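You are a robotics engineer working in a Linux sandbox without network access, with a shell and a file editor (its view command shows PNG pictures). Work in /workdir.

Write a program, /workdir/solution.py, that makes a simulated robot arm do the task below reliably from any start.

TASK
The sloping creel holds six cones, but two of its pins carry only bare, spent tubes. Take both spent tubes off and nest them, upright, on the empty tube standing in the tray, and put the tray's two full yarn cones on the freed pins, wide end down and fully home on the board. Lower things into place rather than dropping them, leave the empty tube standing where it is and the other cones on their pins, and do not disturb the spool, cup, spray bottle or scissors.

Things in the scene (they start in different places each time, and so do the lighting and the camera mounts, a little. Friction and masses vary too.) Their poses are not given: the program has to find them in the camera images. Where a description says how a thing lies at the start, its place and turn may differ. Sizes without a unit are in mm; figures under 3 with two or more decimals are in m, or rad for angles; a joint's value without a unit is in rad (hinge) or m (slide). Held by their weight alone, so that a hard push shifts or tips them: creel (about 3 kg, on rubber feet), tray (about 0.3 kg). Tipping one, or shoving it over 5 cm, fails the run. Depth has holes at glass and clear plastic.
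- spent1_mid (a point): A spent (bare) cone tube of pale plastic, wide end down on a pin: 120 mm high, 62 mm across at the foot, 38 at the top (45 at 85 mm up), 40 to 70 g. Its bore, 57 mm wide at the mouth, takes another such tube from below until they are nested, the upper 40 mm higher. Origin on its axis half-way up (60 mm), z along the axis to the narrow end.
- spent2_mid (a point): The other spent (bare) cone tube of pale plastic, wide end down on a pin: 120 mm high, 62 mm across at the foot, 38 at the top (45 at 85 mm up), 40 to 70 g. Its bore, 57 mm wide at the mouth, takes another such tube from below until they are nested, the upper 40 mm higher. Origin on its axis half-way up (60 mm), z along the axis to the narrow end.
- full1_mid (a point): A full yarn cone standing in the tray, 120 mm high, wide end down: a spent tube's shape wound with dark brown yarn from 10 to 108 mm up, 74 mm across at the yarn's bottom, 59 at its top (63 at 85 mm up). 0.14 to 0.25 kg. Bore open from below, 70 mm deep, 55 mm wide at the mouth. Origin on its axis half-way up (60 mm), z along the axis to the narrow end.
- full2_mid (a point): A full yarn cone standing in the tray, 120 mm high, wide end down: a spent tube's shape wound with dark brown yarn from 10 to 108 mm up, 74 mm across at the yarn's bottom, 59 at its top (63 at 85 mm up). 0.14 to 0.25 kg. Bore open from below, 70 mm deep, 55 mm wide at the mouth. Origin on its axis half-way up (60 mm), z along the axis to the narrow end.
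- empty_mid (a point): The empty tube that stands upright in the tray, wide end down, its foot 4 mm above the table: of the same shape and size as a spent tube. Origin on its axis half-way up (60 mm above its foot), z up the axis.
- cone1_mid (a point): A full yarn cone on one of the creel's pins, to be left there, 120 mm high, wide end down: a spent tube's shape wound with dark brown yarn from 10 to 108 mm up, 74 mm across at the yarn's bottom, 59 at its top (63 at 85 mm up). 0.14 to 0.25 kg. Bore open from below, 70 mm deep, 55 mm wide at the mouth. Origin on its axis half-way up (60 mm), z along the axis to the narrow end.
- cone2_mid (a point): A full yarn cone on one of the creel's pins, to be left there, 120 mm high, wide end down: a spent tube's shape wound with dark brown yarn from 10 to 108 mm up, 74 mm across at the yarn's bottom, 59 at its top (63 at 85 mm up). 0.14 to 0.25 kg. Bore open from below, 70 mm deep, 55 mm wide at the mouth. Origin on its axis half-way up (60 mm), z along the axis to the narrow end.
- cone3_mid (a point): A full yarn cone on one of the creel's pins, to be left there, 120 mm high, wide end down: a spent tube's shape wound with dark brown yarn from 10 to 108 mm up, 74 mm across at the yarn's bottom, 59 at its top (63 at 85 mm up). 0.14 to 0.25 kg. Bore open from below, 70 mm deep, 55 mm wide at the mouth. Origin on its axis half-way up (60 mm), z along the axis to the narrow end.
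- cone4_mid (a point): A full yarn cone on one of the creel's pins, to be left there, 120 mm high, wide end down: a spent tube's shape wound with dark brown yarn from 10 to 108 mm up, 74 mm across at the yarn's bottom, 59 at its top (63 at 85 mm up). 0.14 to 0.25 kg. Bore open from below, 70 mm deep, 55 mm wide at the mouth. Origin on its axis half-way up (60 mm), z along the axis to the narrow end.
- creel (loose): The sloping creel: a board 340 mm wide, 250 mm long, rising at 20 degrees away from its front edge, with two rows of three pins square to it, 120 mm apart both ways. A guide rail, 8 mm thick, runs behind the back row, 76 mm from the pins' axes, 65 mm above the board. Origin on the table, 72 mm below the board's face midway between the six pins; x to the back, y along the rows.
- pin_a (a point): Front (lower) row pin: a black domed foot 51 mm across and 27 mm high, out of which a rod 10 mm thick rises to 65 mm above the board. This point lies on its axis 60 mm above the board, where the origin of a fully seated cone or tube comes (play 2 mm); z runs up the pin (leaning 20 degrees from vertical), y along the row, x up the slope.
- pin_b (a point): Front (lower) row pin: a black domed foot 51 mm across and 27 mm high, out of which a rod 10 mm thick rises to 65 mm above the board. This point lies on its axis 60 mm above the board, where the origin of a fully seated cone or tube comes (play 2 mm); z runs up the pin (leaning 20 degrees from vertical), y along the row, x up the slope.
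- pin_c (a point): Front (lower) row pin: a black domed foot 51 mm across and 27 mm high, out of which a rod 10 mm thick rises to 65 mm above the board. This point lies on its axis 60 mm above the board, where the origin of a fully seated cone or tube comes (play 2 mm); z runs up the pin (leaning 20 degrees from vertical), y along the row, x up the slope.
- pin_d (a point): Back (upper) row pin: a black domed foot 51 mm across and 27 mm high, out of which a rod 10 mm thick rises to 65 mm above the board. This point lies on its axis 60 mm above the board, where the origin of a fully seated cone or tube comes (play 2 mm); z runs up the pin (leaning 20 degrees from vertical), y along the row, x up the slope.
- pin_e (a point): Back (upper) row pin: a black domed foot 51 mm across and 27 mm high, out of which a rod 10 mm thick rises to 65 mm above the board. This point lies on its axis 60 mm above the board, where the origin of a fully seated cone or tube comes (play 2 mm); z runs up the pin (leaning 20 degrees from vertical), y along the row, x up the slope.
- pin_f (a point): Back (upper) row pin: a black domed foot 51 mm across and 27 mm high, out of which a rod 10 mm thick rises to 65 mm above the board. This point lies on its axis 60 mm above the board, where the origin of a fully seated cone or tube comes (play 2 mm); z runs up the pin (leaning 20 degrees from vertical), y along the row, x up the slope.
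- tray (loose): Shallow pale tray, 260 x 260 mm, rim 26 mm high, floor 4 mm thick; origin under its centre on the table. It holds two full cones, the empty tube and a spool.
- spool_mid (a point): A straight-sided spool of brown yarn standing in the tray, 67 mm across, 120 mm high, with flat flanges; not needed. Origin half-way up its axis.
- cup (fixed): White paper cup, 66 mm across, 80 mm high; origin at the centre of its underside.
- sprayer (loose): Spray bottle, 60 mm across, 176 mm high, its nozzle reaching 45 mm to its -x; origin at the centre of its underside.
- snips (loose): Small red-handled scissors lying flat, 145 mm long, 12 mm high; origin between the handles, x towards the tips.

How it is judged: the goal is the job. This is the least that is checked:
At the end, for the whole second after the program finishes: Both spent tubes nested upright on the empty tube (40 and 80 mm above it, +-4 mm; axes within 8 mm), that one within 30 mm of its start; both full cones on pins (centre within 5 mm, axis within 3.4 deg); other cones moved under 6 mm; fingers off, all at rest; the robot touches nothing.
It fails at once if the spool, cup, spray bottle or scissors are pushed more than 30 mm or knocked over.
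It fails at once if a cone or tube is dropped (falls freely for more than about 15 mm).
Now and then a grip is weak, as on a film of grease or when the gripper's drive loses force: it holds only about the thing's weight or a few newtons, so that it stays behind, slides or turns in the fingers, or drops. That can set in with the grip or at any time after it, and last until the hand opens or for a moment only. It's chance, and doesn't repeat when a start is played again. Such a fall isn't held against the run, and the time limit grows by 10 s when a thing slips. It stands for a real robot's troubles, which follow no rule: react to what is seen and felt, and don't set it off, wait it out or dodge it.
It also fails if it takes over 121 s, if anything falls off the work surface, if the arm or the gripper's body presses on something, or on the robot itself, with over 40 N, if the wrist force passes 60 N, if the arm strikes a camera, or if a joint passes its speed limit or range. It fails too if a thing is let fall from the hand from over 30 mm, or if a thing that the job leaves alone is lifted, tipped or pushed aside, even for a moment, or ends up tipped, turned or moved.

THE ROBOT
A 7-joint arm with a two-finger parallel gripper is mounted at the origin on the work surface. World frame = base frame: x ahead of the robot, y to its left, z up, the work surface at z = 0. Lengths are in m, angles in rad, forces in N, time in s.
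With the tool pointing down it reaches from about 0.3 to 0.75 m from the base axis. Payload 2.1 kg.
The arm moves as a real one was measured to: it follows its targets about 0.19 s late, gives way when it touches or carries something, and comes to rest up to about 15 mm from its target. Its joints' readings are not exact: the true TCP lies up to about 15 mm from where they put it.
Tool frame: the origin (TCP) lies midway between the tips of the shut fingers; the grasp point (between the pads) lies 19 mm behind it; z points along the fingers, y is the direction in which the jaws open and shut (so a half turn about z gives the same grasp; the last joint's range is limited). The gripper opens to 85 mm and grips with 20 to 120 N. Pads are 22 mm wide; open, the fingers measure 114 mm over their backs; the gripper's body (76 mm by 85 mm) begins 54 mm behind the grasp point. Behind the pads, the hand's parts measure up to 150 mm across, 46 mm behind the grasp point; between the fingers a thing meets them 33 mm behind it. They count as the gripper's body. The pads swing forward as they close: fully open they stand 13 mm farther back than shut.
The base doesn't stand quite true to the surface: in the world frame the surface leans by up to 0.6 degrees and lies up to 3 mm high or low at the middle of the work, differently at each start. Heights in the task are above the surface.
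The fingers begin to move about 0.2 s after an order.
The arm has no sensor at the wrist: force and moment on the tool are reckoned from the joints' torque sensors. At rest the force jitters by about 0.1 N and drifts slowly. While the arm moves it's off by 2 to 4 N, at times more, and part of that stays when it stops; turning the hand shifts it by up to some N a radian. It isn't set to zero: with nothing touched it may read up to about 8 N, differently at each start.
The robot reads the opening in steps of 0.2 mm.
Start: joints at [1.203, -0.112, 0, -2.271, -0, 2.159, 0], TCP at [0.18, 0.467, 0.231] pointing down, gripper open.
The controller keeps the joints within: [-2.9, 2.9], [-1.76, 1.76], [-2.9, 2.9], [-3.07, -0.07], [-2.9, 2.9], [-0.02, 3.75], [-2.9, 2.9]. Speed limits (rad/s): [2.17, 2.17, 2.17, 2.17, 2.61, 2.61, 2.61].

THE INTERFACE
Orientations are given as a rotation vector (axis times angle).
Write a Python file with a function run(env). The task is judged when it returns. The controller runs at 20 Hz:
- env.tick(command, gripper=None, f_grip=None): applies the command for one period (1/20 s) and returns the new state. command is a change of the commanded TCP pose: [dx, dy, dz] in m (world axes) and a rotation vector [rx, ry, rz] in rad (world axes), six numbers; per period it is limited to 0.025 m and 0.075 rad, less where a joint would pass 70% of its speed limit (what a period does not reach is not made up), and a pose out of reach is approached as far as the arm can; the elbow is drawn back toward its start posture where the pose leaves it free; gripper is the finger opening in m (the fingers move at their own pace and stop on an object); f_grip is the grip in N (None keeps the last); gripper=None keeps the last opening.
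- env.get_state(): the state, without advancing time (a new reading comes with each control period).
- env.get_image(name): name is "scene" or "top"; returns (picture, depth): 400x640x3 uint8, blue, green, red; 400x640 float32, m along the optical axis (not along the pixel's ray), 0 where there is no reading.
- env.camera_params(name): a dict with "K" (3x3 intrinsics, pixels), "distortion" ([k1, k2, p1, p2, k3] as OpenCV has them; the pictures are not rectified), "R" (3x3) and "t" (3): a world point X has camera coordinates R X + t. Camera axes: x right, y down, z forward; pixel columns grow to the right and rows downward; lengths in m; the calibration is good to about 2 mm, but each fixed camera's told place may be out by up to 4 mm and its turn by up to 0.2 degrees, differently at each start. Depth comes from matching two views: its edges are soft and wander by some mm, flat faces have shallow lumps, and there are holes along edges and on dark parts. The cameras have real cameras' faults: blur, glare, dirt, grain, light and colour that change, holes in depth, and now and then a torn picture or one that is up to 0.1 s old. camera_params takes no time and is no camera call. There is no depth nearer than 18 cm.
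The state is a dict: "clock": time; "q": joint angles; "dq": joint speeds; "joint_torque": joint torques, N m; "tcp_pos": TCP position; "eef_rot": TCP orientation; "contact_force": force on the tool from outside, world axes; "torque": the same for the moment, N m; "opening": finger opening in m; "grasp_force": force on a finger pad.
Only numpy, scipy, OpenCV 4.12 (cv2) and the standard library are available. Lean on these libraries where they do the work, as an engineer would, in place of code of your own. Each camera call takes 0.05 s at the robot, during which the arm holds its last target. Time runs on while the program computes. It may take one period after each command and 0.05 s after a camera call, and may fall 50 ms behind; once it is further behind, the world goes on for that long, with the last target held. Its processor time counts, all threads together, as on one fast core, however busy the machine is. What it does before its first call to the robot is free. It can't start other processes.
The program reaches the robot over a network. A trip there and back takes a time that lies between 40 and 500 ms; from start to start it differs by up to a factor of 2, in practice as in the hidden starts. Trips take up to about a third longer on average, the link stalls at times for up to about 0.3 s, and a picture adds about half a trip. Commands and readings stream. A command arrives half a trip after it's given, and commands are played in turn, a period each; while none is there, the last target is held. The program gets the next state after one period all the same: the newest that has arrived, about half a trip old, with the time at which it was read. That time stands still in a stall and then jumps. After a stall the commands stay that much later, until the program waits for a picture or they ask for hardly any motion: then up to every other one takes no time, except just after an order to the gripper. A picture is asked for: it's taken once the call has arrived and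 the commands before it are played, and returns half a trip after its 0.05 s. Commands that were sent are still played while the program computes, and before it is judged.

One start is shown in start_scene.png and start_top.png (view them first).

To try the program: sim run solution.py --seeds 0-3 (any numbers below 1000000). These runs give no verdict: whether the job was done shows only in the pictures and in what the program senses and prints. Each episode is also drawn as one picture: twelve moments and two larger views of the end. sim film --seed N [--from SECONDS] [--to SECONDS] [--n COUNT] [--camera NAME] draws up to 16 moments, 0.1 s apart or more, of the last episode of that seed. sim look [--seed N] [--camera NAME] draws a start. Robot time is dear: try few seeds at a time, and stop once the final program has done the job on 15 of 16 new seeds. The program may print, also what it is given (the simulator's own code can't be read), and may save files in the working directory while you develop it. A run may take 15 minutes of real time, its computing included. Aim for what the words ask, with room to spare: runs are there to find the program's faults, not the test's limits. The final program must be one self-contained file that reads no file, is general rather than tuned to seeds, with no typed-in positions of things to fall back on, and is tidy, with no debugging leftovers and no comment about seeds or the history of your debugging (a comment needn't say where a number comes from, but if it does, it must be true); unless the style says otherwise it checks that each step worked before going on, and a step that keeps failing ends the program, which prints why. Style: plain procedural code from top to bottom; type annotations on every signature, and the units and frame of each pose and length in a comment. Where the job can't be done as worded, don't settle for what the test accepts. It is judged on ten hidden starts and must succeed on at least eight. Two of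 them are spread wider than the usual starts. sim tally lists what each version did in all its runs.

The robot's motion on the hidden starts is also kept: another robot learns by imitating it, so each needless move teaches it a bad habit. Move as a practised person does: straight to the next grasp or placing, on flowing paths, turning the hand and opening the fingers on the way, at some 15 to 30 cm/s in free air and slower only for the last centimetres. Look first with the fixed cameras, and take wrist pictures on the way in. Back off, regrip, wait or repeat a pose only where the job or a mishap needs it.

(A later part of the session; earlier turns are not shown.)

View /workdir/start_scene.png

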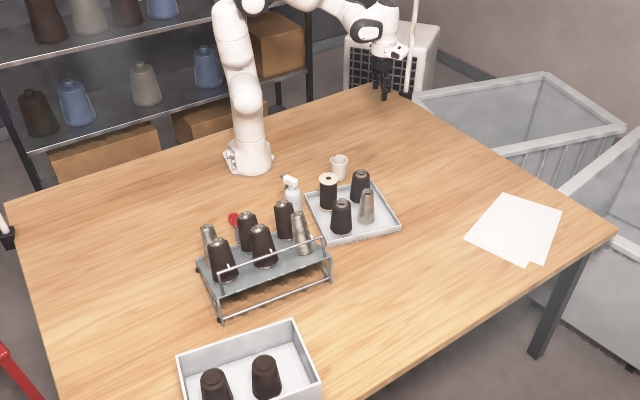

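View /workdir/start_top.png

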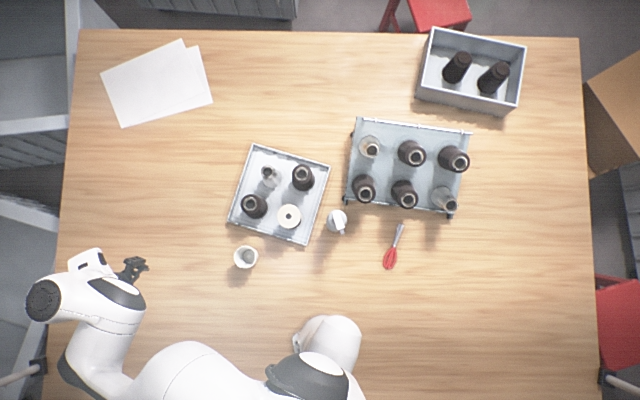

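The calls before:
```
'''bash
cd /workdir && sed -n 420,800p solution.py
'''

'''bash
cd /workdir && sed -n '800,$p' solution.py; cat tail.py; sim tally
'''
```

```text
        costs.append(cost.min())
        poses.append(np.r_[MAP_CORNER + (cell + reach + 0.5) * CELL, np.radians(degrees) / 10])
    return poses[int(np.argmin(costs))]


def top_size(top: Array, place: Thing) -> tuple[float, float]:
    """Radius and height (m) of the top of what is in a place, from the top camera's points (m, table frame)."""
    points = near(top, Thing("spool", place.foot, place.axis), 0.015, 0.09)
    if len(points) < 20:
        raise StepFailed("the top of a tube or cone is not to be seen")
    flat = points @ cross_axes(place.axis).T
    radii = np.linalg.norm(flat - flat.mean(axis=0), axis=1)
    return float(np.quantile(radii, 0.8)), float(np.median((points - place.foot) @ place.axis))


def find_tray_things(top: Array, creel: Array) -> list[Thing]:
    """The tray's tube, cones and spool, roughly: the closest four things of their height off the creel."""
    heights = height_map(top)
    origin, axes = board_frame(creel)
    labels, count = ndimage.label(ndimage.binary_opening(heights > 0.095, np.ones((2, 2))))
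    found = []
    for label in range(1, count + 1):
        cells = np.argwhere(labels == label)
        foot = np.r_[MAP_CORNER + (cells.mean(axis=0) + 0.5) * CELL, TRAY_FLOOR]
        on_creel = np.all(np.abs((foot - origin) @ axes)[:2] < (0.16, 0.18))
        if not on_creel and 12 <= len(cells) <= 100 and np.quantile(heights[labels == label], 0.9) < 0.145:
            found.append(Thing("cone", foot, UP))
    groups = list(combinations(found, 4))
    spans = [pdist([thing.foot for thing in group]).max() for group in groups]
    if min(spans, default=np.inf) > 0.3:
        raise StepFailed("the four things in the tray are not to be seen")
    things = list(groups[int(np.argmin(spans))])
    radii, tops = np.array([top_size(top, thing) for thing in things]).T
    if tops.argmax() == radii.argmin() or np.diff(np.sort(radii))[0] < 0.002:
        raise StepFailed("the things in the tray cannot be told apart")
    things[tops.argmax()].kind = "spool"  # the only one whose top is closed
    things[radii.argmin()].kind = "tube"
    return things


def solid_points(scene: Scene, top_depth: Array, side_depth: Array) -> Array:
    """Points (m, table frame) on all that stands on the table, but for the tubes, the cones and the spool."""
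    points = np.r_[depth_points(scene.top, top_depth, 0.03), depth_points(scene.side, side_depth, 0.03)]
    return np.r_[thinned(without(thinned(raised(points)), scene.on_pins + scene.in_tray)), scene.pins]


def survey(env: Any, top_depth: Array, side_depth: Array) -> Scene:
    """Find the creel, the tray's things and the obstacles in a depth picture from each camera."""
    top_camera = set_up_camera(env.camera_params("top"), top_depth)
    side_camera = set_up_camera(env.camera_params("scene"), side_depth)
    top, side = raised(depth_points(top_camera, top_depth)), raised(depth_points(side_camera, side_depth))
    creel = fit_creel(top, find_creel(height_map(top)), ["cone"] * 6)
    radii = [top_size(top, place)[0] for place in creel_things(creel, ["cone"] * 6)]
    if np.diff(np.sort(radii))[1] < 0.002:
        raise StepFailed("the spent tubes cannot be told from the full cones")
    kinds = ["tube" if radius <= sorted(radii)[1] else "cone" for radius in radii]
    creel = fit_creel(top, creel, kinds)
    side_camera.shift[:2] = (creel - fit_creel(side, creel, kinds))[:2]
    points = np.r_[top, side + side_camera.shift]
    on_pins = creel_things(fit_creel(points, creel, kinds), kinds)
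    in_tray = [fit_thing(points, thing, 2) for thing in find_tray_things(top, creel)]
    pins = np.vstack([ring_points(thing, PIN_RINGS) for thing in on_pins])
    scene = Scene(top_camera, side_camera, on_pins, in_tray, pins, solid=pins, spots=np.empty((0, 3)))
    scene.solid = solid_points(scene, top_depth, side_depth)
    return scene


def obstacles(scene: Scene, *skip: Optional[Thing]) -> Array:
    """Points (m, table frame) on everything but the things to skip."""
    return np.vstack([scene.solid] + [thing_points(thing, 8) for thing in scene.on_pins + scene.in_tray
                                      if thing not in skip])


# ---------------------------------------------------------------- the arm

def arm_pose(joints: Array) -> tuple[Array, Array, Array]:
    """The TCP's place (m), the tool's axes and the Jacobian, arm frame, for joint angles (rad)."""
    frame, frames = np.eye(4), []
    for (a, d, alpha), joint in zip(LINKS, joints):
        ca, sa, c, s = np.cos(alpha), np.sin(alpha), np.cos(joint), np.sin(joint)
        frame = frame @ [[c, -s, 0, a], [s * ca, c * ca, -sa, -d * sa], [s * sa, c * sa, ca, d * ca], [0, 0, 0, 1]]
        frames.append(frame)
    axes, origins = np.array(frames)[:, :3, 2], np.array(frames)[:, :3, 3]
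    return frame[:3, 3], frame[:3, :3], np.r_[np.cross(axes, frame[:3, 3] - origins).T, axes.T]


def joint_step(joints: Array, jacobian: Array, motion: Array, pull: float) -> Array:
    """The joints' change (rad) for a small TCP motion (m and rad, arm frame), the elbow being drawn back."""
    inverse = jacobian.T @ np.linalg.inv(jacobian @ jacobian.T + 1e-4 * np.eye(6))
    return inverse @ motion - pull * joints[2] * (np.eye(7) - inverse @ jacobian)[:, 2]


def difference(pos: Array, rot: Rotation, from_pos: Array, from_rot: Rotation) -> Array:
    """The motion (m and rad, the poses' frame) that leads to a pose from another."""
    return np.r_[pos - from_pos, (rot * from_rot.inv()).as_rotvec()]


def displaced(pos: Array, rot: Rotation, motion: Array) -> tuple[Array, Rotation]:
    """A pose (m) after a motion (m and rad, the pose's frame)."""
    return pos + motion[:3], Rotation.from_rotvec(motion[3:]) * rot


def limited(motion: Array, shift: float, turn: float) -> Array:
    """A motion (m and rad) cut down to at most this shift (m) and this turn (rad)."""
    return motion / max(1.0, np.linalg.norm(motion[:3]) / shift, np.linalg.norm(motion[3:]) / turn)


def reachable(robot: Robot, pos: Array, rot: Rotation, points: Array) -> bool:
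    """Whether the arm can go from where it is to a TCP pose (m, table frame) within its joints' range,
    and there has its wrist clear of the table and of the obstacles' points (m, table frame)."""
    joints = robot.state["q"]
    for _ in range(30):
        at, axes, jacobian = arm_pose(joints)
        motion = difference(pos - robot.offset, rot, at, Rotation.from_matrix(axes))
        if np.abs(motion).max() < 0.002:
            wrist = arm_pose(joints[:5])[0]
            clear = min(wrist[2], np.linalg.norm(points - wrist, axis=1).min()) > 0.125
            return clear and bool(np.all((JOINT_LOW < joints) & (joints < JOINT_HIGH)))
        joints = joints + joint_step(joints, jacobian, limited(motion, 0.07, 0.25), 0.15)
    return False


def joint_limited_speeds(robot: Robot, path: Array, rots: Rotation) -> Array:
    """For each point of a path (m, table frame), the TCP speed (m/s) at which a joint reaches JOINT_SPEED."""
    joints, speeds = robot.state["q"], [np.inf]
    for motion in np.c_[np.diff(path, axis=0), (rots[1:] * rots[:-1].inv()).as_rotvec()]:
        length = np.linalg.norm(motion[:3])
        step = joint_step(joints, arm_pose(joints)[2], motion, ELBOW_PULL * length / (FREE_SPEED * PERIOD))
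        speeds.append(max(0.03, JOINT_SPEED * length / (np.abs(step).max() + 1e-9)))
        joints = joints + step
    return np.array(speeds)


def tool_pose(robot: Robot) -> tuple[Array, Rotation]:
    """The TCP's pose (m, table frame) as it was last read."""
    return robot.state["tcp_pos"] + robot.offset, Rotation.from_rotvec(robot.state["eef_rot"])


def update_trim(robot: Robot) -> None:
    """Compare the newest reading with the command it answers, and trim the error across a straight approach."""
    pos, rot = robot.state["tcp_pos"], Rotation.from_rotvec(robot.state["eef_rot"])
    sent = np.array([entry[0] for entry in robot.history])
    robot.lag_cost = 0.98 * robot.lag_cost + np.sum((pos - robot.trim[:3] - sent) ** 2, axis=1)
    sent_pos, sent_rot, axis = robot.history[int(robot.lag_cost.argmin())]
    if axis is not None:
        error = difference(pos, rot, sent_pos, sent_rot) - robot.trim
        robot.trim = robot.trim + 0.12 * np.r_[across(error[:3], axis), error[3:]]
        robot.stray = float(np.linalg.norm(across(pos + robot.offset - robot.aim, axis)))


def send(robot: Robot, pos: Array, rot: Rotation, opening: Optional[float] = None,
         trim_axis: Optional[Array] = None) -> None:
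    """Steer for one period towards a TCP pose (m, table frame), making up for the joints' friction."""
    jacobian = arm_pose(robot.state["q"])[2]
    travel = joint_step(robot.state["q"], jacobian, difference(pos, rot, robot.aim, robot.aim_rot), ELBOW_PULL)
    robot.drag += (np.sign(travel) - robot.drag) * (1 - np.exp(-np.abs(travel) / 0.015))
    lead = jacobian @ (JOINT_DRAG * robot.drag)
    if trim_axis is None:
        robot.trim = robot.trim * np.exp(-np.linalg.norm(pos - robot.aim) / 0.2)  # it only holds nearby
    robot.aim, robot.aim_rot = pos, rot
    pos, rot = displaced(pos - robot.offset, rot, -robot.trim)
    robot.history = ([(pos, rot, trim_axis)] + (robot.history or [(pos, rot, None)] * MAX_LAG))[:MAX_LAG]
    motion = limited(difference(*displaced(pos, rot, lead), robot.command, robot.command_rot), 0.02, 0.07)
    robot.command, robot.command_rot = displaced(robot.command, robot.command_rot, motion)
    clock = robot.state["clock"]
    robot.state = robot.env.tick(motion, gripper=opening, f_grip=None if opening is None else GRIP_FORCE)
    if robot.state["clock"] > clock:
        update_trim(robot)


def hold(robot: Robot, seconds: float, trim_axis: Optional[Array] = None) -> None:
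    for _ in range(round(seconds / PERIOD)):
        send(robot, robot.aim, robot.aim_rot, None, trim_axis)


def slide(robot: Robot) -> float:
    """How far (m) the held thing has slid out of the fingers, which close in on its taper as it does."""
    loss = robot.width - robot.state["opening"]
    return min(loss / robot.taper, 0.035) if robot.width and loss > 0.001 else 0.0


def is_lost(robot: Robot) -> bool:
    """Whether the fingers have closed on nothing."""
    return robot.width > 0 and robot.state["opening"] < EMPTY


def is_weak(robot: Robot) -> bool:
    """Whether the grip has lost its force or lets the thing slide."""
    return robot.width > 0 and (robot.state["grasp_force"] < 0.5 * GRIP_FORCE or slide(robot) > 0.008)


def timing(path: Array, rots: Rotation, speeds: Array) -> Array:
    """For each period, the fractional index reached on a path (m) with these top speeds (m/s), rest to rest."""
    steps = np.diff(path, axis=0)
    lengths = np.linalg.norm(steps, axis=1) + 1e-7
    turns = (rots[1:] * rots[:-1].inv()).magnitude() + 1e-9
    bends = np.linalg.norm(np.diff(steps / lengths[:, None], axis=0), axis=1) / lengths[1:] + 1e-9
    speeds = np.minimum(speeds, np.r_[0, np.minimum(np.sqrt(0.7 / bends), TURN_SPEED * lengths[1:] / turns[1:]), 0])
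    for i in range(1, len(path)):
        speeds[i] = min(speeds[i], np.sqrt(speeds[i - 1] ** 2 + 2 * 0.6 * lengths[i - 1]))
    for i in reversed(range(len(path) - 1)):
        speeds[i] = min(speeds[i], np.sqrt(speeds[i + 1] ** 2 + 2 * 0.45 * lengths[i]))
    times = np.r_[0, np.cumsum(2 * lengths / (speeds[1:] + speeds[:-1]))]
    return np.interp(np.arange(1, times[-1] / PERIOD + 1) * PERIOD, times, np.arange(len(path)))


def follow(robot: Robot, path: Array, rots: Rotation, speeds: Array, axis: Array = UP, trimmed: range = range(0),
           stop_forces: Optional[Array] = None, feel_from: int = 0, weak_stop: int = 0) -> bool:
    """Move the TCP along a path (m, table frame) at up to these speeds (m/s); False if the move is cut short.

    At the `trimmed` points the error across `axis` is corrected. The move stops if the held thing is lost,
    if its grip is weak before the point `weak_stop`, or if, after the point `feel_from`, the force along the
    axis rises by the stop force (N) of the point where the hand is read to be. On a move without stop forces,
    a thing that slides in the fingers is kept at its planned height."""
    indices = timing(path, rots, speeds)
    knots = np.arange(len(path))
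    poses = zip(interp1d(knots, path, axis=0)(indices), Slerp(knots, rots)(indices))
    forces, lift = [], 0.0
    for index, (pos, rot) in zip(map(int, indices), poses):
        if is_lost(robot) or (index < weak_stop and is_weak(robot)):
            return False
        if stop_forces is None:
            lift += np.clip(slide(robot) - lift, 0, 0.004)
        send(robot, pos - lift * rot.apply(UP), rot, None, axis if index in trimmed else None)
        if stop_forces is not None and index >= feel_from:
            forces.append(robot.state["contact_force"] @ axis)
            reached = np.linalg.norm(path - tool_pose(robot)[0], axis=1).argmin()
            if len(forces) > 8 and np.median(forces[-3:]) - np.median(forces[:-3]) > stop_forces[reached]:
                return False
    return True


def glide(robot: Robot, end: Array, speed: float, rot: Optional[Rotation] = None) -> None:
    """Move the TCP straight to a point (m, table frame) at up to a speed (m/s), turning it on the way if asked."""
    turn = Slerp([0, 1], Rotation.concatenate([robot.aim_rot, robot.aim_rot if rot is None else rot]))
    follow(robot, np.linspace(robot.aim, end, 20), turn(np.linspace(0, 1, 20)), np.full(20, speed))


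def descend(robot: Robot, end: Array, rot: Rotation, axis: Array, seat: bool) -> bool:
    """Line the TCP up over a pose (m, table frame) and lower it there, down an axis; False if it is stopped.

    To seat a thing it goes on slowly past the pose, so that it stops when the thing is felt to bear."""
    start = (robot.aim - end) @ axis
    if not seat and start < 0.003:
        return True
    heights = np.linspace(start, -0.03 if seat else 0.0, 120)  # m above the pose
    share = np.sin(np.pi / 2 * np.clip((start - heights) / min(0.014, start), 0, 1)) ** 2
    path = end + np.outer(heights, axis) + np.outer(1 - share, across(robot.aim - end, axis))
    rots = Slerp([0, 1], Rotation.concatenate([robot.aim_rot, rot]))(share)
    if seat:
        speeds = np.minimum(np.interp(heights, (0.0, 0.025), (0.018, 0.1)),
                            np.interp(start - heights, (0.025, 0.04), (0.05, 0.1)))
    else:
        speeds = np.interp(heights, (0.0, 0.03), (0.04, 0.08))
    trimmed = range(np.sum(share < 1), np.sum(heights > (0.025 if seat else 0.0)))
    return follow(robot, path, rots, speeds, axis, trimmed, np.where(seat & (heights < 0.006), 3.0, 7.0))


# ---------------------------------------------------------------- planning

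def choose_grasp(robot: Robot, helds: list[Thing], place: Thing, points: Array, rise: float) -> Grasp:
    """The best pose of the hand that has a thing at a place, holding it in one of these ways (m, tool frame).

    It has room among the obstacles' points (m, table frame), takes little turning, keeps the thing's weight
    from twisting it between the pads, and can be reached, also `rise` (m) higher."""
    nearby = points[np.linalg.norm(points - middle(place), axis=1) < 0.24]
    costs, options = [], []
    for held in helds:
        aligned = Rotation.align_vectors([place.axis], [held.axis])[0]
        for rot in Rotation.from_rotvec(np.outer(np.radians(np.arange(0, 360, 10)), place.axis)) * aligned:
            pos = place.foot - rot.apply(held.foot)
            jaws, back = rot.apply([0, 1, 0]), -rot.apply(UP)
            turn = (rot * robot.aim_rot.inv()).magnitude()
            twist = abs(np.cross(place.axis, UP) @ jaws)
            if back[2] < 0.4 or turn > 2.6 or (is_lying(place) and abs(jaws[2]) > 0.45):
                continue
            local = rot.apply(nearby - pos, inverse=True)
            room = hand_distance(np.r_[local, local + 0.035 * UP, local + 0.07 * UP]).min(initial=ROOM)
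            wrist = angle(rot.apply([1, 0, 0]), unit(across(pos, back)))  # rad, roughly the last joint's angle
            if room > 0.005 and (pos + rot.apply(HAND_OUTLINE))[:, 2].min() > TRAY_FLOOR:
                costs.append(-room + 0.005 * turn + 0.025 * twist * (not is_lying(place))
                             + 0.015 * max(0.0, wrist - 1.8) + 0.01 * angle(back, UP) + 0.03 * angle(held.axis, -UP))
                options.append(Grasp(pos, rot, held))
    for grasp in (options[index] for index in np.argsort(costs)):
        if all(reachable(robot, grasp.pos + lift * UP, grasp.rot, points) for lift in (0.0, rise)):
            return grasp
    raise StepFailed(f"the hand has no room or reach for the {place.kind} at {place.foot.round(3)} m")


def plan_arc(start: Array, start_rot: Rotation, out: Array, end: Array, end_rot: Rotation, back: Array,
             body: Array, points: Array) -> tuple[Array, Rotation]:
    """The lowest smooth arc (m, table frame) that leaves along `out`, arrives against `back`, and keeps the
    points of a body (m, tool frame) clear of the obstacles' points (m, table frame)."""
    u = np.linspace(0, 1, 61)[:, None]
    rots = Slerp([0, 1], Rotation.concatenate([start_rot, end_rot]))((u * u * (3 - 2 * u))[:, 0].clip(0, 1))
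    bodies = np.einsum("nij,mj->nmi", rots[::2].as_matrix(), body)
    wrists = np.linspace(start, end, 3) - rots[::30].apply(LINKS[-1][1] * UP)  # at the start, half-way and end
    radii = np.hypot(wrists[:, 0], wrists[:, 1])
    bow = max(0.0, min(SWEEP_RADIUS, radii[::2].mean()) - radii[1]) * unit(across(wrists[1], UP))
    tree = cKDTree(points)
    best, best_spare = None, -np.inf
    for first, last in sorted(product((0.04, 0.08, 0.12, 0.17, 0.23, 0.3), repeat=2), key=np.linalg.norm):
        path = ((1 - u) ** 3 * start + 3 * u * (1 - u) ** 2 * (start + first * out)
                + 3 * u ** 2 * (1 - u) * (end + last * back) + u ** 3 * end + 16 * (u * (1 - u)) ** 2 * bow)
        room = tree.query(path[::2, None] + bodies, distance_upper_bound=2 * ROOM)[0].min(axis=1)
        wanted = np.minimum(room[0] + 0.1 * np.linalg.norm(path[::2] - start, axis=1),
                            room[-1] + 0.1 * np.linalg.norm(path[::2] - end, axis=1))
        spare = np.min(room - np.minimum(wanted - 0.004, ROOM))
        if spare > best_spare + 0.002:
            best, best_spare = path, spare
        if spare >= 0:
            break
    return best, rots


def travel(robot: Robot, out: Array, pull: float, end: Array, rot: Rotation, back: Array, approach: float,
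           body: Array, points: Array) -> bool:
    """One flowing move to a TCP pose (m, table frame): `pull` (m) straight along `out`, an arc over the
    obstacles (see plan_arc), then `approach` (m) straight in against `back`.

    False if a grip proves weak during the pull, the held thing is lost, or the approach meets something."""
    arc, rots = plan_arc(robot.aim + pull * out, robot.aim_rot, out, end + approach * back, rot, back, body, points)
    lead_in = np.linspace(robot.aim, arc[0], int(pull / 0.004), endpoint=False)
    lead_out = np.linspace(end, arc[-1], int(approach / 0.003), endpoint=False)[::-1]
    path = np.r_[lead_in, arc, lead_out]
    on_arc = np.arange(len(path)) - len(lead_in)
    straight_in = range(len(lead_in) + len(arc) - 1, len(path))
    rots = rots[on_arc.clip(0, len(arc) - 1)]
    speeds = np.minimum(np.where(on_arc < len(arc) - 1, FREE_SPEED, 0.07), joint_limited_speeds(robot, path, rots))
    return follow(robot, path, rots, speeds, back, straight_in,
                  np.full(len(path), 8.0) if approach else None, straight_in.start, len(lead_in))


# ---------------------------------------------------------------- seeing the hand and what it holds

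def hand_residuals(shift: Array, local: Array) -> Array:
    """How far (m) points are from the hand, whose model is a little slim, shifted in x, y and maybe z (m, tool frame)."""
    return hand_distance(local - np.pad(shift, (0, 3 - len(shift)))) - 0.0015


def locate_hand(robot: Robot, points: Array) -> bool:
    """Measure Robot.offset on the scene camera's points (m, table frame); False if the hand is not seen.

    Unless the fingers are wide open only the round body is fitted, which says nothing along its axis."""
    pos, rot = tool_pose(robot)
    local = rot.apply(points[np.abs(points - pos).max(axis=1) < 0.3] - pos, inverse=True)
    freedoms, lowest = (3, -0.02) if robot.state["opening"] > 0.08 else (2, -0.115)  # lowest: m, tool z
    shift = np.zeros(3)
    for margin in (0.035, 0.015, 0.010):
        height = local[:, 2] - shift[2]
        local = local[(height > -0.235) & (height < lowest) & (hand_distance(local - shift) < margin)]
        if len(local) < 150:
            return False
        shift[:freedoms] = robust_fit(hand_residuals, shift[:freedoms], local[::2])
    robot.aim, robot.offset = robot.aim + rot.apply(shift), robot.offset + rot.apply(shift)
    return True


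def take_up_error(robot: Robot) -> Array:
    """With the hand at rest, steer on from where it is; return the motion (m and rad, table frame) left undone.

    What friction and the load can explain goes into the trim. The rest the controller never carried out."""
    error = difference(*tool_pose(robot), robot.aim, robot.aim_rot)
    friction = error.clip((-0.01, -0.01, -0.007, -0.04, -0.04, -0.04), (0.01, 0.01, 0.002, 0.04, 0.04, 0.04))
    undone = error - friction
    trim = np.r_[0.8 * across(friction[:3], robot.aim_rot.apply(UP)), friction[3:]]
    robot.command, robot.command_rot = displaced(robot.command, robot.command_rot, undone)
    robot.aim, robot.aim_rot = displaced(robot.aim, robot.aim_rot, undone + trim)
    robot.trim, robot.history = robot.trim + trim, []
    return undone


def look(robot: Robot, scene: Scene) -> Array:
    """Let the hand come to rest, measure where it truly is, and return the scene's points (m, table frame).

    If the arm has fallen well short of its pose, it completes the move and looks again."""
    pos, rot = robot.aim, robot.aim_rot
    for _ in range(TRIES):
        hold(robot, 0.35)
        points = depth_points(scene.side, robot.env.get_image("scene")[1])
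        robot.state = robot.env.get_state()
```

```text
        robot.state = robot.env.get_state()
        if locate_hand(robot, points):
            undone = take_up_error(robot)
            if np.linalg.norm(undone[:3]) < 0.01 and np.linalg.norm(undone[3:]) < 0.03:
                return points
            glide(robot, pos, 0.1, rot)
    raise StepFailed(f"the hand is not seen to come to {pos.round(3)} m")


def locate_held(robot: Robot, scene: Scene, points: Array, thing: Thing, held: Thing) -> Thing:
    """How a thing sits in the hand (m, tool frame), from how it sat and from the scene's points (m, table frame)."""
    pos, rot = tool_pose(robot)
    others = [other for other in scene.on_pins + scene.in_tray if other is not thing]
    points = without(points[np.linalg.norm(points - pos, axis=1) < 0.16], others)
    local = rot.apply(points - pos, inverse=True)
    points = points[(local[:, 2] > 0.005) | (np.abs(local[:, 0]) > 0.022)]  # not the fingers
    foot = held.foot - slide(robot) * held.axis
    expected = Thing(held.kind, pos + rot.apply(foot), rot.apply(held.axis))
    seen = fit_thing(points, expected, 2, 0.0)
    shift = seen.foot - expected.foot
    if slide(robot) or np.linalg.norm(shift) > 0.007 or is_slanted(held) or not fits(points, seen):
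        turns = [rot * Rotation.from_euler("y", turn) for turn in (-0.5, 0.0, 0.5)]
        free = best_fit(points, [Thing(held.kind, pos + turn.apply(foot), turn.apply(held.axis)) for turn in turns])
        differs = angle(free.axis, expected.axis) > TILT or abs((free.foot - expected.foot) @ free.axis) > 0.01
        if differs and fits(points, free) and support(points, free) > 1.08 * support(points, seen):
            return Thing(held.kind, rot.apply(free.foot - pos, inverse=True), rot.apply(free.axis, inverse=True))
    view = unit(across(seen.foot - scene.side.centre, seen.axis))
    shift -= 0.5 * (shift @ view) * view  # along the line of sight, depth is no better than the grasp itself
    return Thing(held.kind, foot + rot.apply(shift, inverse=True), held.axis)


# ---------------------------------------------------------------- taking and placing

def ways_to_hold(thing: Thing) -> list[Thing]:
    """A thing as it may be held (m, tool frame): by its top or, if it lies, at a slant or square on."""
    helds = [Thing(thing.kind, GRIP_HEIGHT * UP, -UP)]
    if not is_lying(thing):
        return helds
    # Each way: the angle (rad) between the hand and the thing, and how far up it (m) the pads pinch it.
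    for (slant, pinch), side in product(((0.75, 0.088), (1.0, 0.088), (1.35, 0.085), (1.35, 0.06),
                                         (1.65, 0.085), (1.65, 0.06)), (-1, 1)):
        axis = Rotation.from_euler("y", side * slant).apply(-UP)
        helds.append(Thing(thing.kind, -0.012 * UP - pinch * axis, axis))
    return helds


def close_hand(robot: Robot, kind: str) -> bool:
    """Grip; True if the fingers stop on something as wide as a thing of this kind."""
    send(robot, robot.aim, robot.aim_rot, 0.0)
    for _ in range(30):
        hold(robot, PERIOD)
        if robot.state["grasp_force"] > 0.7 * GRIP_FORCE:
            break
    hold(robot, PERIOD)
    low, high, r_low, r_high = SHAPES[kind][-1]
    robot.width, robot.taper = robot.state["opening"], 2 * (r_low - r_high) / (high - low)
    return 2 * r_high - 0.006 < robot.width < 2 * r_low


def open_hand(robot: Robot) -> None:
    """Open the fingers, and go on once they have begun to part."""
    width, robot.width = robot.state["opening"], 0.0
    send(robot, robot.aim, robot.aim_rot, OPEN)
    for _ in range(40):
        hold(robot, PERIOD)
        if robot.state["opening"] > min(width + 0.004, OPEN - 0.002):
            return
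    raise StepFailed("the gripper does not open")


def reach_for(robot: Robot, scene: Scene, thing: Thing, retreat: float, look_first: bool) -> Optional[Grasp]:
    """Draw the open hand back by `retreat` (m) and put it round a thing; None if it meets something."""
    grasp = choose_grasp(robot, ways_to_hold(thing), thing, obstacles(scene, thing), PULL)
    pos, rot, back = grasp.pos, grasp.rot, -grasp.rot.apply(UP)
    out = -robot.aim_rot.apply(UP) if retreat else unit(pos + 0.2 * back - robot.aim)
    if look_first:
        travel(robot, out, retreat, pos + (APPROACH + 0.01) * back, rot, back, 0.0, HAND_OUTLINE, obstacles(scene))
        look(robot, scene)
        arrived = descend(robot, pos, rot, back, False)
    else:
        arrived = travel(robot, out, retreat, pos, rot, back, APPROACH, HAND_OUTLINE, obstacles(scene))
    for _ in range(20):
        if arrived and robot.stray > 0.006:
            hold(robot, PERIOD, back)
    return grasp if arrived else None


def lift_direction(thing: Thing) -> Array:
    """The way a thing comes free: along its axis if it stands, straight up if it lies."""
    return UP if is_lying(thing) else thing.axis


def follow_stack(scene: Scene, points: Array, job: Job) -> None:
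    """Move a tube's place onto the stack as the scene camera's points (m, table frame) show it now."""
    below = points[points[:, 2] < job.under.foot[2] + HEIGHT]
    seen = fit_thing(below, fit_thing(below, job.under, 2), 2)
    if is_missing([(scene.side, points)], seen):
        raise StepFailed("the tube to nest on no longer stands in its place")
    shift = seen.foot - job.under.foot
    if fits(below, seen):
        job.under.foot = job.under.foot + shift * np.interp(np.linalg.norm(shift), (0.005, 0.012), (0.5, 1.0))
    job.place.foot = job.under.foot + NEST_STEP * UP


def deliver(robot: Robot, scene: Scene, job: Job, grasp: Grasp) -> bool:
    """Carry a thing just gripped to its place, seat it and let go; False if the grip fails at once or loses it."""
    thing, place = job.thing, job.place
    held = Thing(thing.kind, grasp.held.foot + (grasp.pos - tool_pose(robot)[0]) @ grasp.rot.apply(UP) * UP,
                 grasp.held.axis)
    entry, up = job.entry + HOVER, lift_direction(place)
    out, pull, rot, lined_up = lift_direction(thing), PULL, grasp.rot, False
    for _ in range(TRIES + 1):
        if lined_up:
            glide(robot, place.foot + entry * up - rot.apply(held.foot), 0.15)
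        else:
            goal = choose_grasp(robot, [held], place, obstacles(scene, thing, job.under), entry)
            rot = goal.rot
            if not travel(robot, out, pull, goal.pos + entry * up, rot, up, 0.0,
                          np.r_[HAND_OUTLINE, thing_points(held, 3)], obstacles(scene, thing)):
                return False
        points = look(robot, scene)
        if is_lost(robot):
            return False
        if job.under is not None:
            follow_stack(scene, points, job)
        held = locate_held(robot, scene, points, thing, held)
        robot.width = robot.state["opening"]
        lined_up = angle(rot.apply(held.axis), place.axis) < TILT
        if not lined_up:
            print(f"the {thing.kind} has turned in the fingers")
            out, pull = up, 0.0
            continue
        seat = place.foot - rot.apply(held.foot)
        felt = not descend(robot, seat, rot, up, True)
        if (tool_pose(robot)[0] - seat) @ up > 0.008:
            hold(robot, 0.6)  # the readings lag: what was felt may have been a brush on the way down
        if is_lost(robot):
            return False
        pos = tool_pose(robot)[0]
        if felt and (pos - seat) @ up - slide(robot) < 0.011:
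            robot.aim = robot.aim + 0.7 * ((pos - robot.aim) @ up) * up  # ease the pressure
            open_hand(robot)
            thing.foot, thing.axis, job.done = place.foot, place.axis, True
            return True
        print(f"the {thing.kind} was not felt to go home")
    raise StepFailed(f"the {thing.kind} will not go home at {place.foot.round(3)} m")


# ---------------------------------------------------------------- mishaps

def find_stray(views: list[tuple[Camera, Array]], points: Array, kind: str) -> Thing:
    """A tube or cone, standing or lying, among points (m, table frame) that nothing else accounts for.

    Fits through which the cameras see (see is_missing) are passed over."""
    seeds = thinned(points) if len(points) > 60 else points[:0]
    if len(seeds) < 25:
        raise StepFailed(f"the fallen {kind} is not to be seen")
    labels = fclusterdata(seeds, 2 * CELL, criterion="distance")
    cluster = seeds[labels == np.bincount(labels).argmax()]
    centre = np.median(cluster, axis=0) - 0.012 * UP
    length = np.linalg.svd(cluster - cluster.mean(axis=0), full_matrices=False)[2][0]
    axes = [UP, length, -length] + list(Rotation.from_euler("z", np.arange(8)[:, None] * np.pi / 4).apply([1, 0, 0]))
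    points = points[np.linalg.norm(points - centre, axis=1) < 0.11]
    guesses = [fit_thing(points, Thing(kind, centre - axis * HEIGHT / 2, axis), 5, -0.02) for axis in axes]
    guesses = [guesses[index] for index in np.argsort([-support(points, guess) for guess in guesses])]
    for guess in guesses[:4]:
        other_way = Thing(kind, guess.foot + HEIGHT * guess.axis, -guess.axis)
        thing = best_fit(points, [guess, other_way])
        if support(points, thing) > 80 and not is_missing(views, thing):
            if angle(thing.axis, UP) < TILT and thing.foot[2] < 0.02:
                return fit_thing(points, Thing(kind, np.r_[middle(thing)[:2], TRAY_FLOOR], UP), 2)
            return thing
    raise StepFailed(f"the fallen {kind} cannot be made out")


def bare_spots(scene: Scene, picture: Array, top_depth: Array, side: Array, strays: list[Thing]) -> Array:
    """Spots (m, table frame) in easy reach where the scene camera's points show bare table with room around it.

    The scissors are too flat for depth, and are known by their red handles in the top camera's picture."""
    blue, green, red = cv2.blur(picture, (3, 3)).astype(float).transpose(2, 0, 1)
    handles = depth_points(scene.top, np.where(red > 1.6 * np.maximum(green, blue) + 10, top_depth, np.float32(0)))
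    spots = np.array([[radius * np.cos(bearing), radius * np.sin(bearing), 0.0]
                      for radius, bearing in product((0.42, 0.48, 0.54, 0.6), np.arange(-1.1, 1.11, 0.1))])
    seen = cKDTree(side[side[:, 2] < 0.012]).query(spots)[0] < 0.012
    roomy = cKDTree(obstacles(scene, *strays)[:, :2]).query(spots[:, :2])[0] > 0.12
    off_scissors = cKDTree(handles[handles[:, 2] < 0.025]).query(spots)[0] > 0.19
    return spots[seen & roomy & off_scissors]


def plan_righting(robot: Robot, scene: Scene, thing: Thing, held: Thing) -> Job:
    """Where to stand a fallen thing, held like this (m, tool frame), so that it can be taken by its top.

    If the hand cannot stand it up, it is laid down side-on to the arm, where a slanting grip can reach it."""
    points = obstacles(scene, thing)
    spots = scene.spots[np.argsort(np.linalg.norm(scene.spots - middle(thing), axis=1))][:12:2]
    places = [Thing(thing.kind, spot, UP) for spot in spots if angle(held.axis, -UP) < 1.1]
    low, high, r_low, r_high = SHAPES[thing.kind][-1]
    for spot, turn in product(spots, (1.2, -1.2)):
        heading = Rotation.from_euler("z", turn).apply(-unit(spot))
        axis = unit(heading - (r_low - r_high) / (high - low) * UP)
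        places.append(Thing(thing.kind, spot - heading * HEIGHT / 2 + r_low * UP, axis))
    for place in places:
        with suppress(StepFailed):
            choose_grasp(robot, [held], place, points, 0.01 + HOVER)
            return Job(thing, place, 0.01)
    raise StepFailed(f"there is no free spot on which to right the fallen {thing.kind}")


def search(robot: Robot, scene: Scene, jobs: list[Job]) -> None:
    """Clear the cameras' view and find again every thing of the jobs that is not where it was."""
    away = -robot.aim_rot.apply(UP)
    travel(robot, away, 0.0, robot.home[0] + 0.06 * UP, robot.home[1], UP, 0.0, HAND_OUTLINE, obstacles(scene))
    hold(robot, 0.3)
    (picture, top_depth), side_depth = robot.env.get_image("top"), robot.env.get_image("scene")[1]
    robot.state = robot.env.get_state()
    take_up_error(robot)
    views = [(scene.top, depth_points(scene.top, top_depth)), (scene.side, depth_points(scene.side, side_depth))]
    points = raised(np.vstack([view[1] for view in views]))
    strays = [job.thing for job in jobs if is_missing(views, job.thing)]
    for thing in scene.on_pins + scene.in_tray:  # the fall may have jolted the tray
        covered = any(job.done and job.under is thing for job in jobs)
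        if thing not in strays and not covered and angle(thing.axis, UP) < TILT:
            thing.foot = fit_thing(points, thing, 2).foot
    points = without(points, [thing for thing in scene.on_pins + scene.in_tray if thing not in strays])
    points = points[cKDTree(scene.solid).query(points)[0] > 0.012]
    for job in jobs:
        if job.thing in strays:
            found = find_stray(views, points, job.thing.kind)
            points = without(points, [found])
            job.done = (np.linalg.norm(middle(found) - middle(job.place)) < 0.007
                        and angle(found.axis, job.place.axis) < TILT)
            found = job.place if job.done else found
            job.thing.foot, job.thing.axis = found.foot, found.axis
    scene.solid = solid_points(scene, top_depth, side_depth)
    scene.spots = bare_spots(scene, picture, top_depth, views[1][1], strays)


def put_back(robot: Robot, thing: Thing, grasp: Grasp) -> bool:
    """Lower a weakly held thing to where it was taken and open the hand; True if the hand is round it again."""
    descend(robot, grasp.pos, grasp.rot, lift_direction(thing), False)
    kept = not is_lost(robot)
    open_hand(robot)
    return kept and descend(robot, grasp.pos, grasp.rot, lift_direction(thing), False)


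def find_again(robot: Robot, scene: Scene, thing: Thing, jobs: list[Job]) -> None:
    """After a miss or a loss: free the hand and see if the thing is still where it was, else search for it."""
    if robot.width:
        open_hand(robot)
    if np.linalg.norm(robot.aim - middle(thing)) < 0.09:
        glide(robot, robot.aim - APPROACH * robot.aim_rot.apply(UP), 0.15)
    hold(robot, 0.3)
    points = look(robot, scene)
    seen = fit_thing(points, thing, 2)
    if is_lying(thing) or is_missing([(scene.side, points)], thing) or not fits(points, seen):
        search(robot, scene, jobs)
    else:
        thing.foot = (thing.foot + seen.foot) / 2 if np.linalg.norm(seen.foot - thing.foot) < 0.008 else seen.foot


def do_job(robot: Robot, scene: Scene, job: Job, jobs: list[Job], after_placing: bool) -> None:
    """Move one thing to its place. Grip it anew if the grip is weak; if it is lost, find it and right it."""
    thing = job.thing
    grasp = reach_for(robot, scene, thing, RETREAT if after_placing else 0.0, not after_placing or is_lying(thing))
    for _ in range(GRIPS):
        if grasp is None or not close_hand(robot, thing.kind):
            print(f"the hand missed the {thing.kind}")
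        elif deliver(robot, scene, plan_righting(robot, scene, thing, grasp.held) if is_slanted(grasp.held) else job,
                     grasp):
            if job.done:
                return
            grasp = reach_for(robot, scene, thing, RETREAT, True)
            continue
        elif is_lost(robot):
            print(f"the {thing.kind} slipped out of the fingers")
        else:
            print(f"the grip on the {thing.kind} is weak")
            if put_back(robot, thing, grasp):
                continue
        find_again(robot, scene, thing, jobs)
        if job.done:
            return
        grasp = reach_for(robot, scene, thing, 0.0, True)
    raise StepFailed(f"the {thing.kind} could not be brought to its place in {GRIPS} grips")


# ---------------------------------------------------------------- the task

def first_look(robot: Robot) -> Scene:
    """Survey the scene, with fresh pictures if one is faulty, and take a first measure of the hand."""
    for tries_left in reversed(range(TRIES)):
        top_depth, side_depth = robot.env.get_image("top")[1], robot.env.get_image("scene")[1]
        try:
            scene = survey(robot.env, top_depth, side_depth)
            break
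        except StepFailed:
            if not tries_left:
                raise
    locate_hand(robot, depth_points(scene.side, side_depth))
    scene.solid = scene.solid[np.linalg.norm(scene.solid - robot.aim, axis=1) > 0.09]
    return scene


def plan_jobs(robot: Robot, scene: Scene) -> list[Job]:
    """Tube out, cone back, pin by pin. The nearer tube goes first, and the cone closer to the growing stack."""
    tubes = [thing for thing in scene.on_pins if thing.kind == "tube"]
    cones = [thing for thing in scene.in_tray if thing.kind == "cone"]
    under = next(thing for thing in scene.in_tray if thing.kind == "tube")
    tube_order = np.argsort([np.linalg.norm(tube.foot - robot.aim) for tube in tubes])
    cone_order = np.argsort([np.linalg.norm(cone.foot - under.foot) for cone in cones])
    jobs, foot = [], under.foot
    for tube, cone in ((tubes[i], cones[k]) for i, k in zip(tube_order, cone_order)):
        foot = foot + NEST_STEP * UP
        jobs += [Job(tube, Thing("tube", foot, UP), HEIGHT - NEST_STEP, under),
                 Job(cone, Thing("cone", tube.foot, tube.axis), PIN_LENGTH)]
        under = tube
    return jobs


def change_cones(robot: Robot) -> None:
    """Do the four moves, then draw back and see that everything has stayed where it was put."""
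    scene = first_look(robot)
    jobs = plan_jobs(robot, scene)
    for _ in range(2):
        for index, job in enumerate([job for job in jobs if not job.done]):
            do_job(robot, scene, job, jobs, after_placing=index > 0)
        glide(robot, robot.aim - 0.09 * robot.aim_rot.apply(UP), FREE_SPEED)
        views = [(scene.side, look(robot, scene))]
        if any(is_missing(views, job.thing) for job in jobs):
            search(robot, scene, jobs)
        if all(job.done for job in jobs):
            return
    raise StepFailed("a tube or cone does not stay in its place")


def run(env: Any) -> None:
    state = env.get_state()
    pos, rot = np.array(state["tcp_pos"]), Rotation.from_rotvec(state["eef_rot"])  # m, arm frame
    try:
        change_cones(Robot(env, state, (pos, rot), pos, rot, pos, rot))
        print("Done: both spent tubes are nested and both full cones are on their pins.")
    except StepFailed as failure:
        print(f"Stopped: {failure}.")


# ---- dev instrumentation
import pickle as _pk, time as _tm
LOG=[];SHOTS=[];PH=[''];EV=[];RB=[None]
class _Env:
    def __init__(s,e):s.e=e
    def __getattr__(s,k):return getattr(s.e,k)
    def tick(s,c,gripper=None,f_grip=None):
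        st=s.e.tick(c,gripper=gripper,f_grip=f_grip);r=RB[0]
        LOG.append(dict(st,cmd=r.command,cmd_rot=r.command_rot.as_rotvec(),aim=r.aim-r.offset,aim_rot=r.aim_rot.as_rotvec(),ph=PH[0],g=gripper,lag=int(r.lag_cost.argmin()),trim=r.trim.copy(),off=r.offset));return st
    def get_image(s,n):
        im,d=s.e.get_image(n);SHOTS.append(dict(n=n,img=im,depth=d,s=s.e.get_state(),i=len(LOG),ph=PH[0]));return im,d
def _wrap(name,post=None,ph=True):
    f=globals()[name]
    def g(*a,**k):
        old=PH[0]
        if ph:PH[0]=name
        if a and isinstance(a[0],Robot):RB[0]=a[0]
        r=f(*a,**k);PH[0]=old
        if post:post(r,*a,**k)
        return r
    globals()[name]=g
def _p(*a):print('  %.1f'%RB[0].state['clock'],*a)
def _close(r,robot,kind):
    p,R=tool_pose(robot);_p('grip',kind,r,'err',R.apply(p-robot.aim,inverse=True)*1e3,'w %.1f f %.0f'%(robot.width*1e3,robot.state['grasp_force']),'yaw %.0f'%np.degrees(np.arctan2(*R.apply([1,0,0])[1::-1])))
def _held(r,robot,scene,pts,thing,held):
    _p('held',r.foot*1e3,r.axis*57,'was',held.foot*1e3,'off',robot.offset*1e3,'w %.1f'%(robot.state['opening']*1e3));EV.append(('held',len(SHOTS)-1,held.__dict__.copy(),r.__dict__.copy(),robot.offset))
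def _desc(r,robot,end,rot,axis,seat):
    if seat:_p('seat',r,'err',rot.apply(tool_pose(robot)[0]-end,inverse=True)*1e3,'over %.1f'%((end-robot.aim)@axis*1e3))
def _stray(r,*a):_p('stray',r.foot*1e3,r.axis*57)
_wrap('first_look');_wrap('travel');_wrap('look');_wrap('glide');_wrap('open_hand');_wrap('close_hand',_close);_wrap('locate_held',_held);_wrap('descend',_desc);_wrap('find_stray',_stray)
_run=run
def run(env):
    np.set_printoptions(precision=1,suppress=True,linewidth=200)
    try:_run(_Env(env))
    finally:
        f='data/r%d.pkl'%(_tm.time()*1000);print(f)
        _pk.dump(dict(log=LOG,shots=SHOTS,ev=EV,top_p=env.camera_params('top'),scene_p=env.camera_params('scene')),open(f,'wb'))
def _right(r,*a):_p('righting',r.place.foot*1e3,r.place.axis*57,'held',a[3].axis*57)
_wrap('plan_righting',_right)

_fs=follow_stack
def follow_stack(scene,points,job):
    a=job.under.foot;_fs(scene,points,job);_p('stack',(job.under.foot-a)*1e3)
def _und(r,*a):
    if abs(r[:3]).max()>.003 or abs(r[3:]).max()>.01:_p('undone',r*1e3)
_wrap('take_up_error',_und,False)
versions 1-8: 35 runs
version 9, devdrop2.py: 1 runs, on seeds 1; peak wrist force 11 N, highest fall 52 mm, largest shift of a thing to be left alone 37 mm
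version 10, devdrop3.py: 1 runs, on seeds 0; peak wrist force 12 N, highest fall 185 mm, largest shift of a thing to be left alone 1 mm
version 11, devdrop4.py: 1 runs, on seeds 2; peak wrist force 14 N, highest fall 194 mm, largest shift of a thing to be left alone 1 mm
version 12, devdrop3.py: 1 runs, on seeds 0; peak wrist force 14 N, highest fall 186 mm, largest shift of a thing to be left alone 0 mm
version 13, devdrop4.py: 1 runs, on seeds 6; peak wrist force 12 N, highest fall 104 mm, largest shift of a thing to be left alone 2 mm
version 14, devdrop2.py: 1 runs, on seeds 1; peak wrist force 14 N, highest fall 192 mm, largest shift of a thing to be left alone 0 mm
version 15, devdrop1.py: 1 runs, on seeds 3; peak wrist force 30 N, highest fall 59 mm, largest shift of a thing to be left alone 0 mm
version 16, devdrop4.py: 1 runs, on seeds 4; peak wrist force 6 N, highest fall 105 mm, largest shift of a thing to be left alone 2 mm
version 17, devdrop1.py: 1 runs, on seeds 1; peak wrist force 19 N, highest fall 208 mm, largest shift of a thing to be left alone 27 mm
version 18, devdrop6.py: 1 runs, on seeds 6; peak wrist force 11 N, highest fall 47 mm, largest shift of a thing to be left alone 4 mm
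version 19, devdrop7.py: 1 runs, on seeds 7; peak wrist force 10 N, highest fall 102 mm, largest shift of a thing to be left alone 8 mm
version 20, dev.py: 8 runs, on seeds 20-27; peak wrist force 17 N, highest fall 0 mm, largest shift of a thing to be left alone 6 mm
The program as it stands hasn't run.
```

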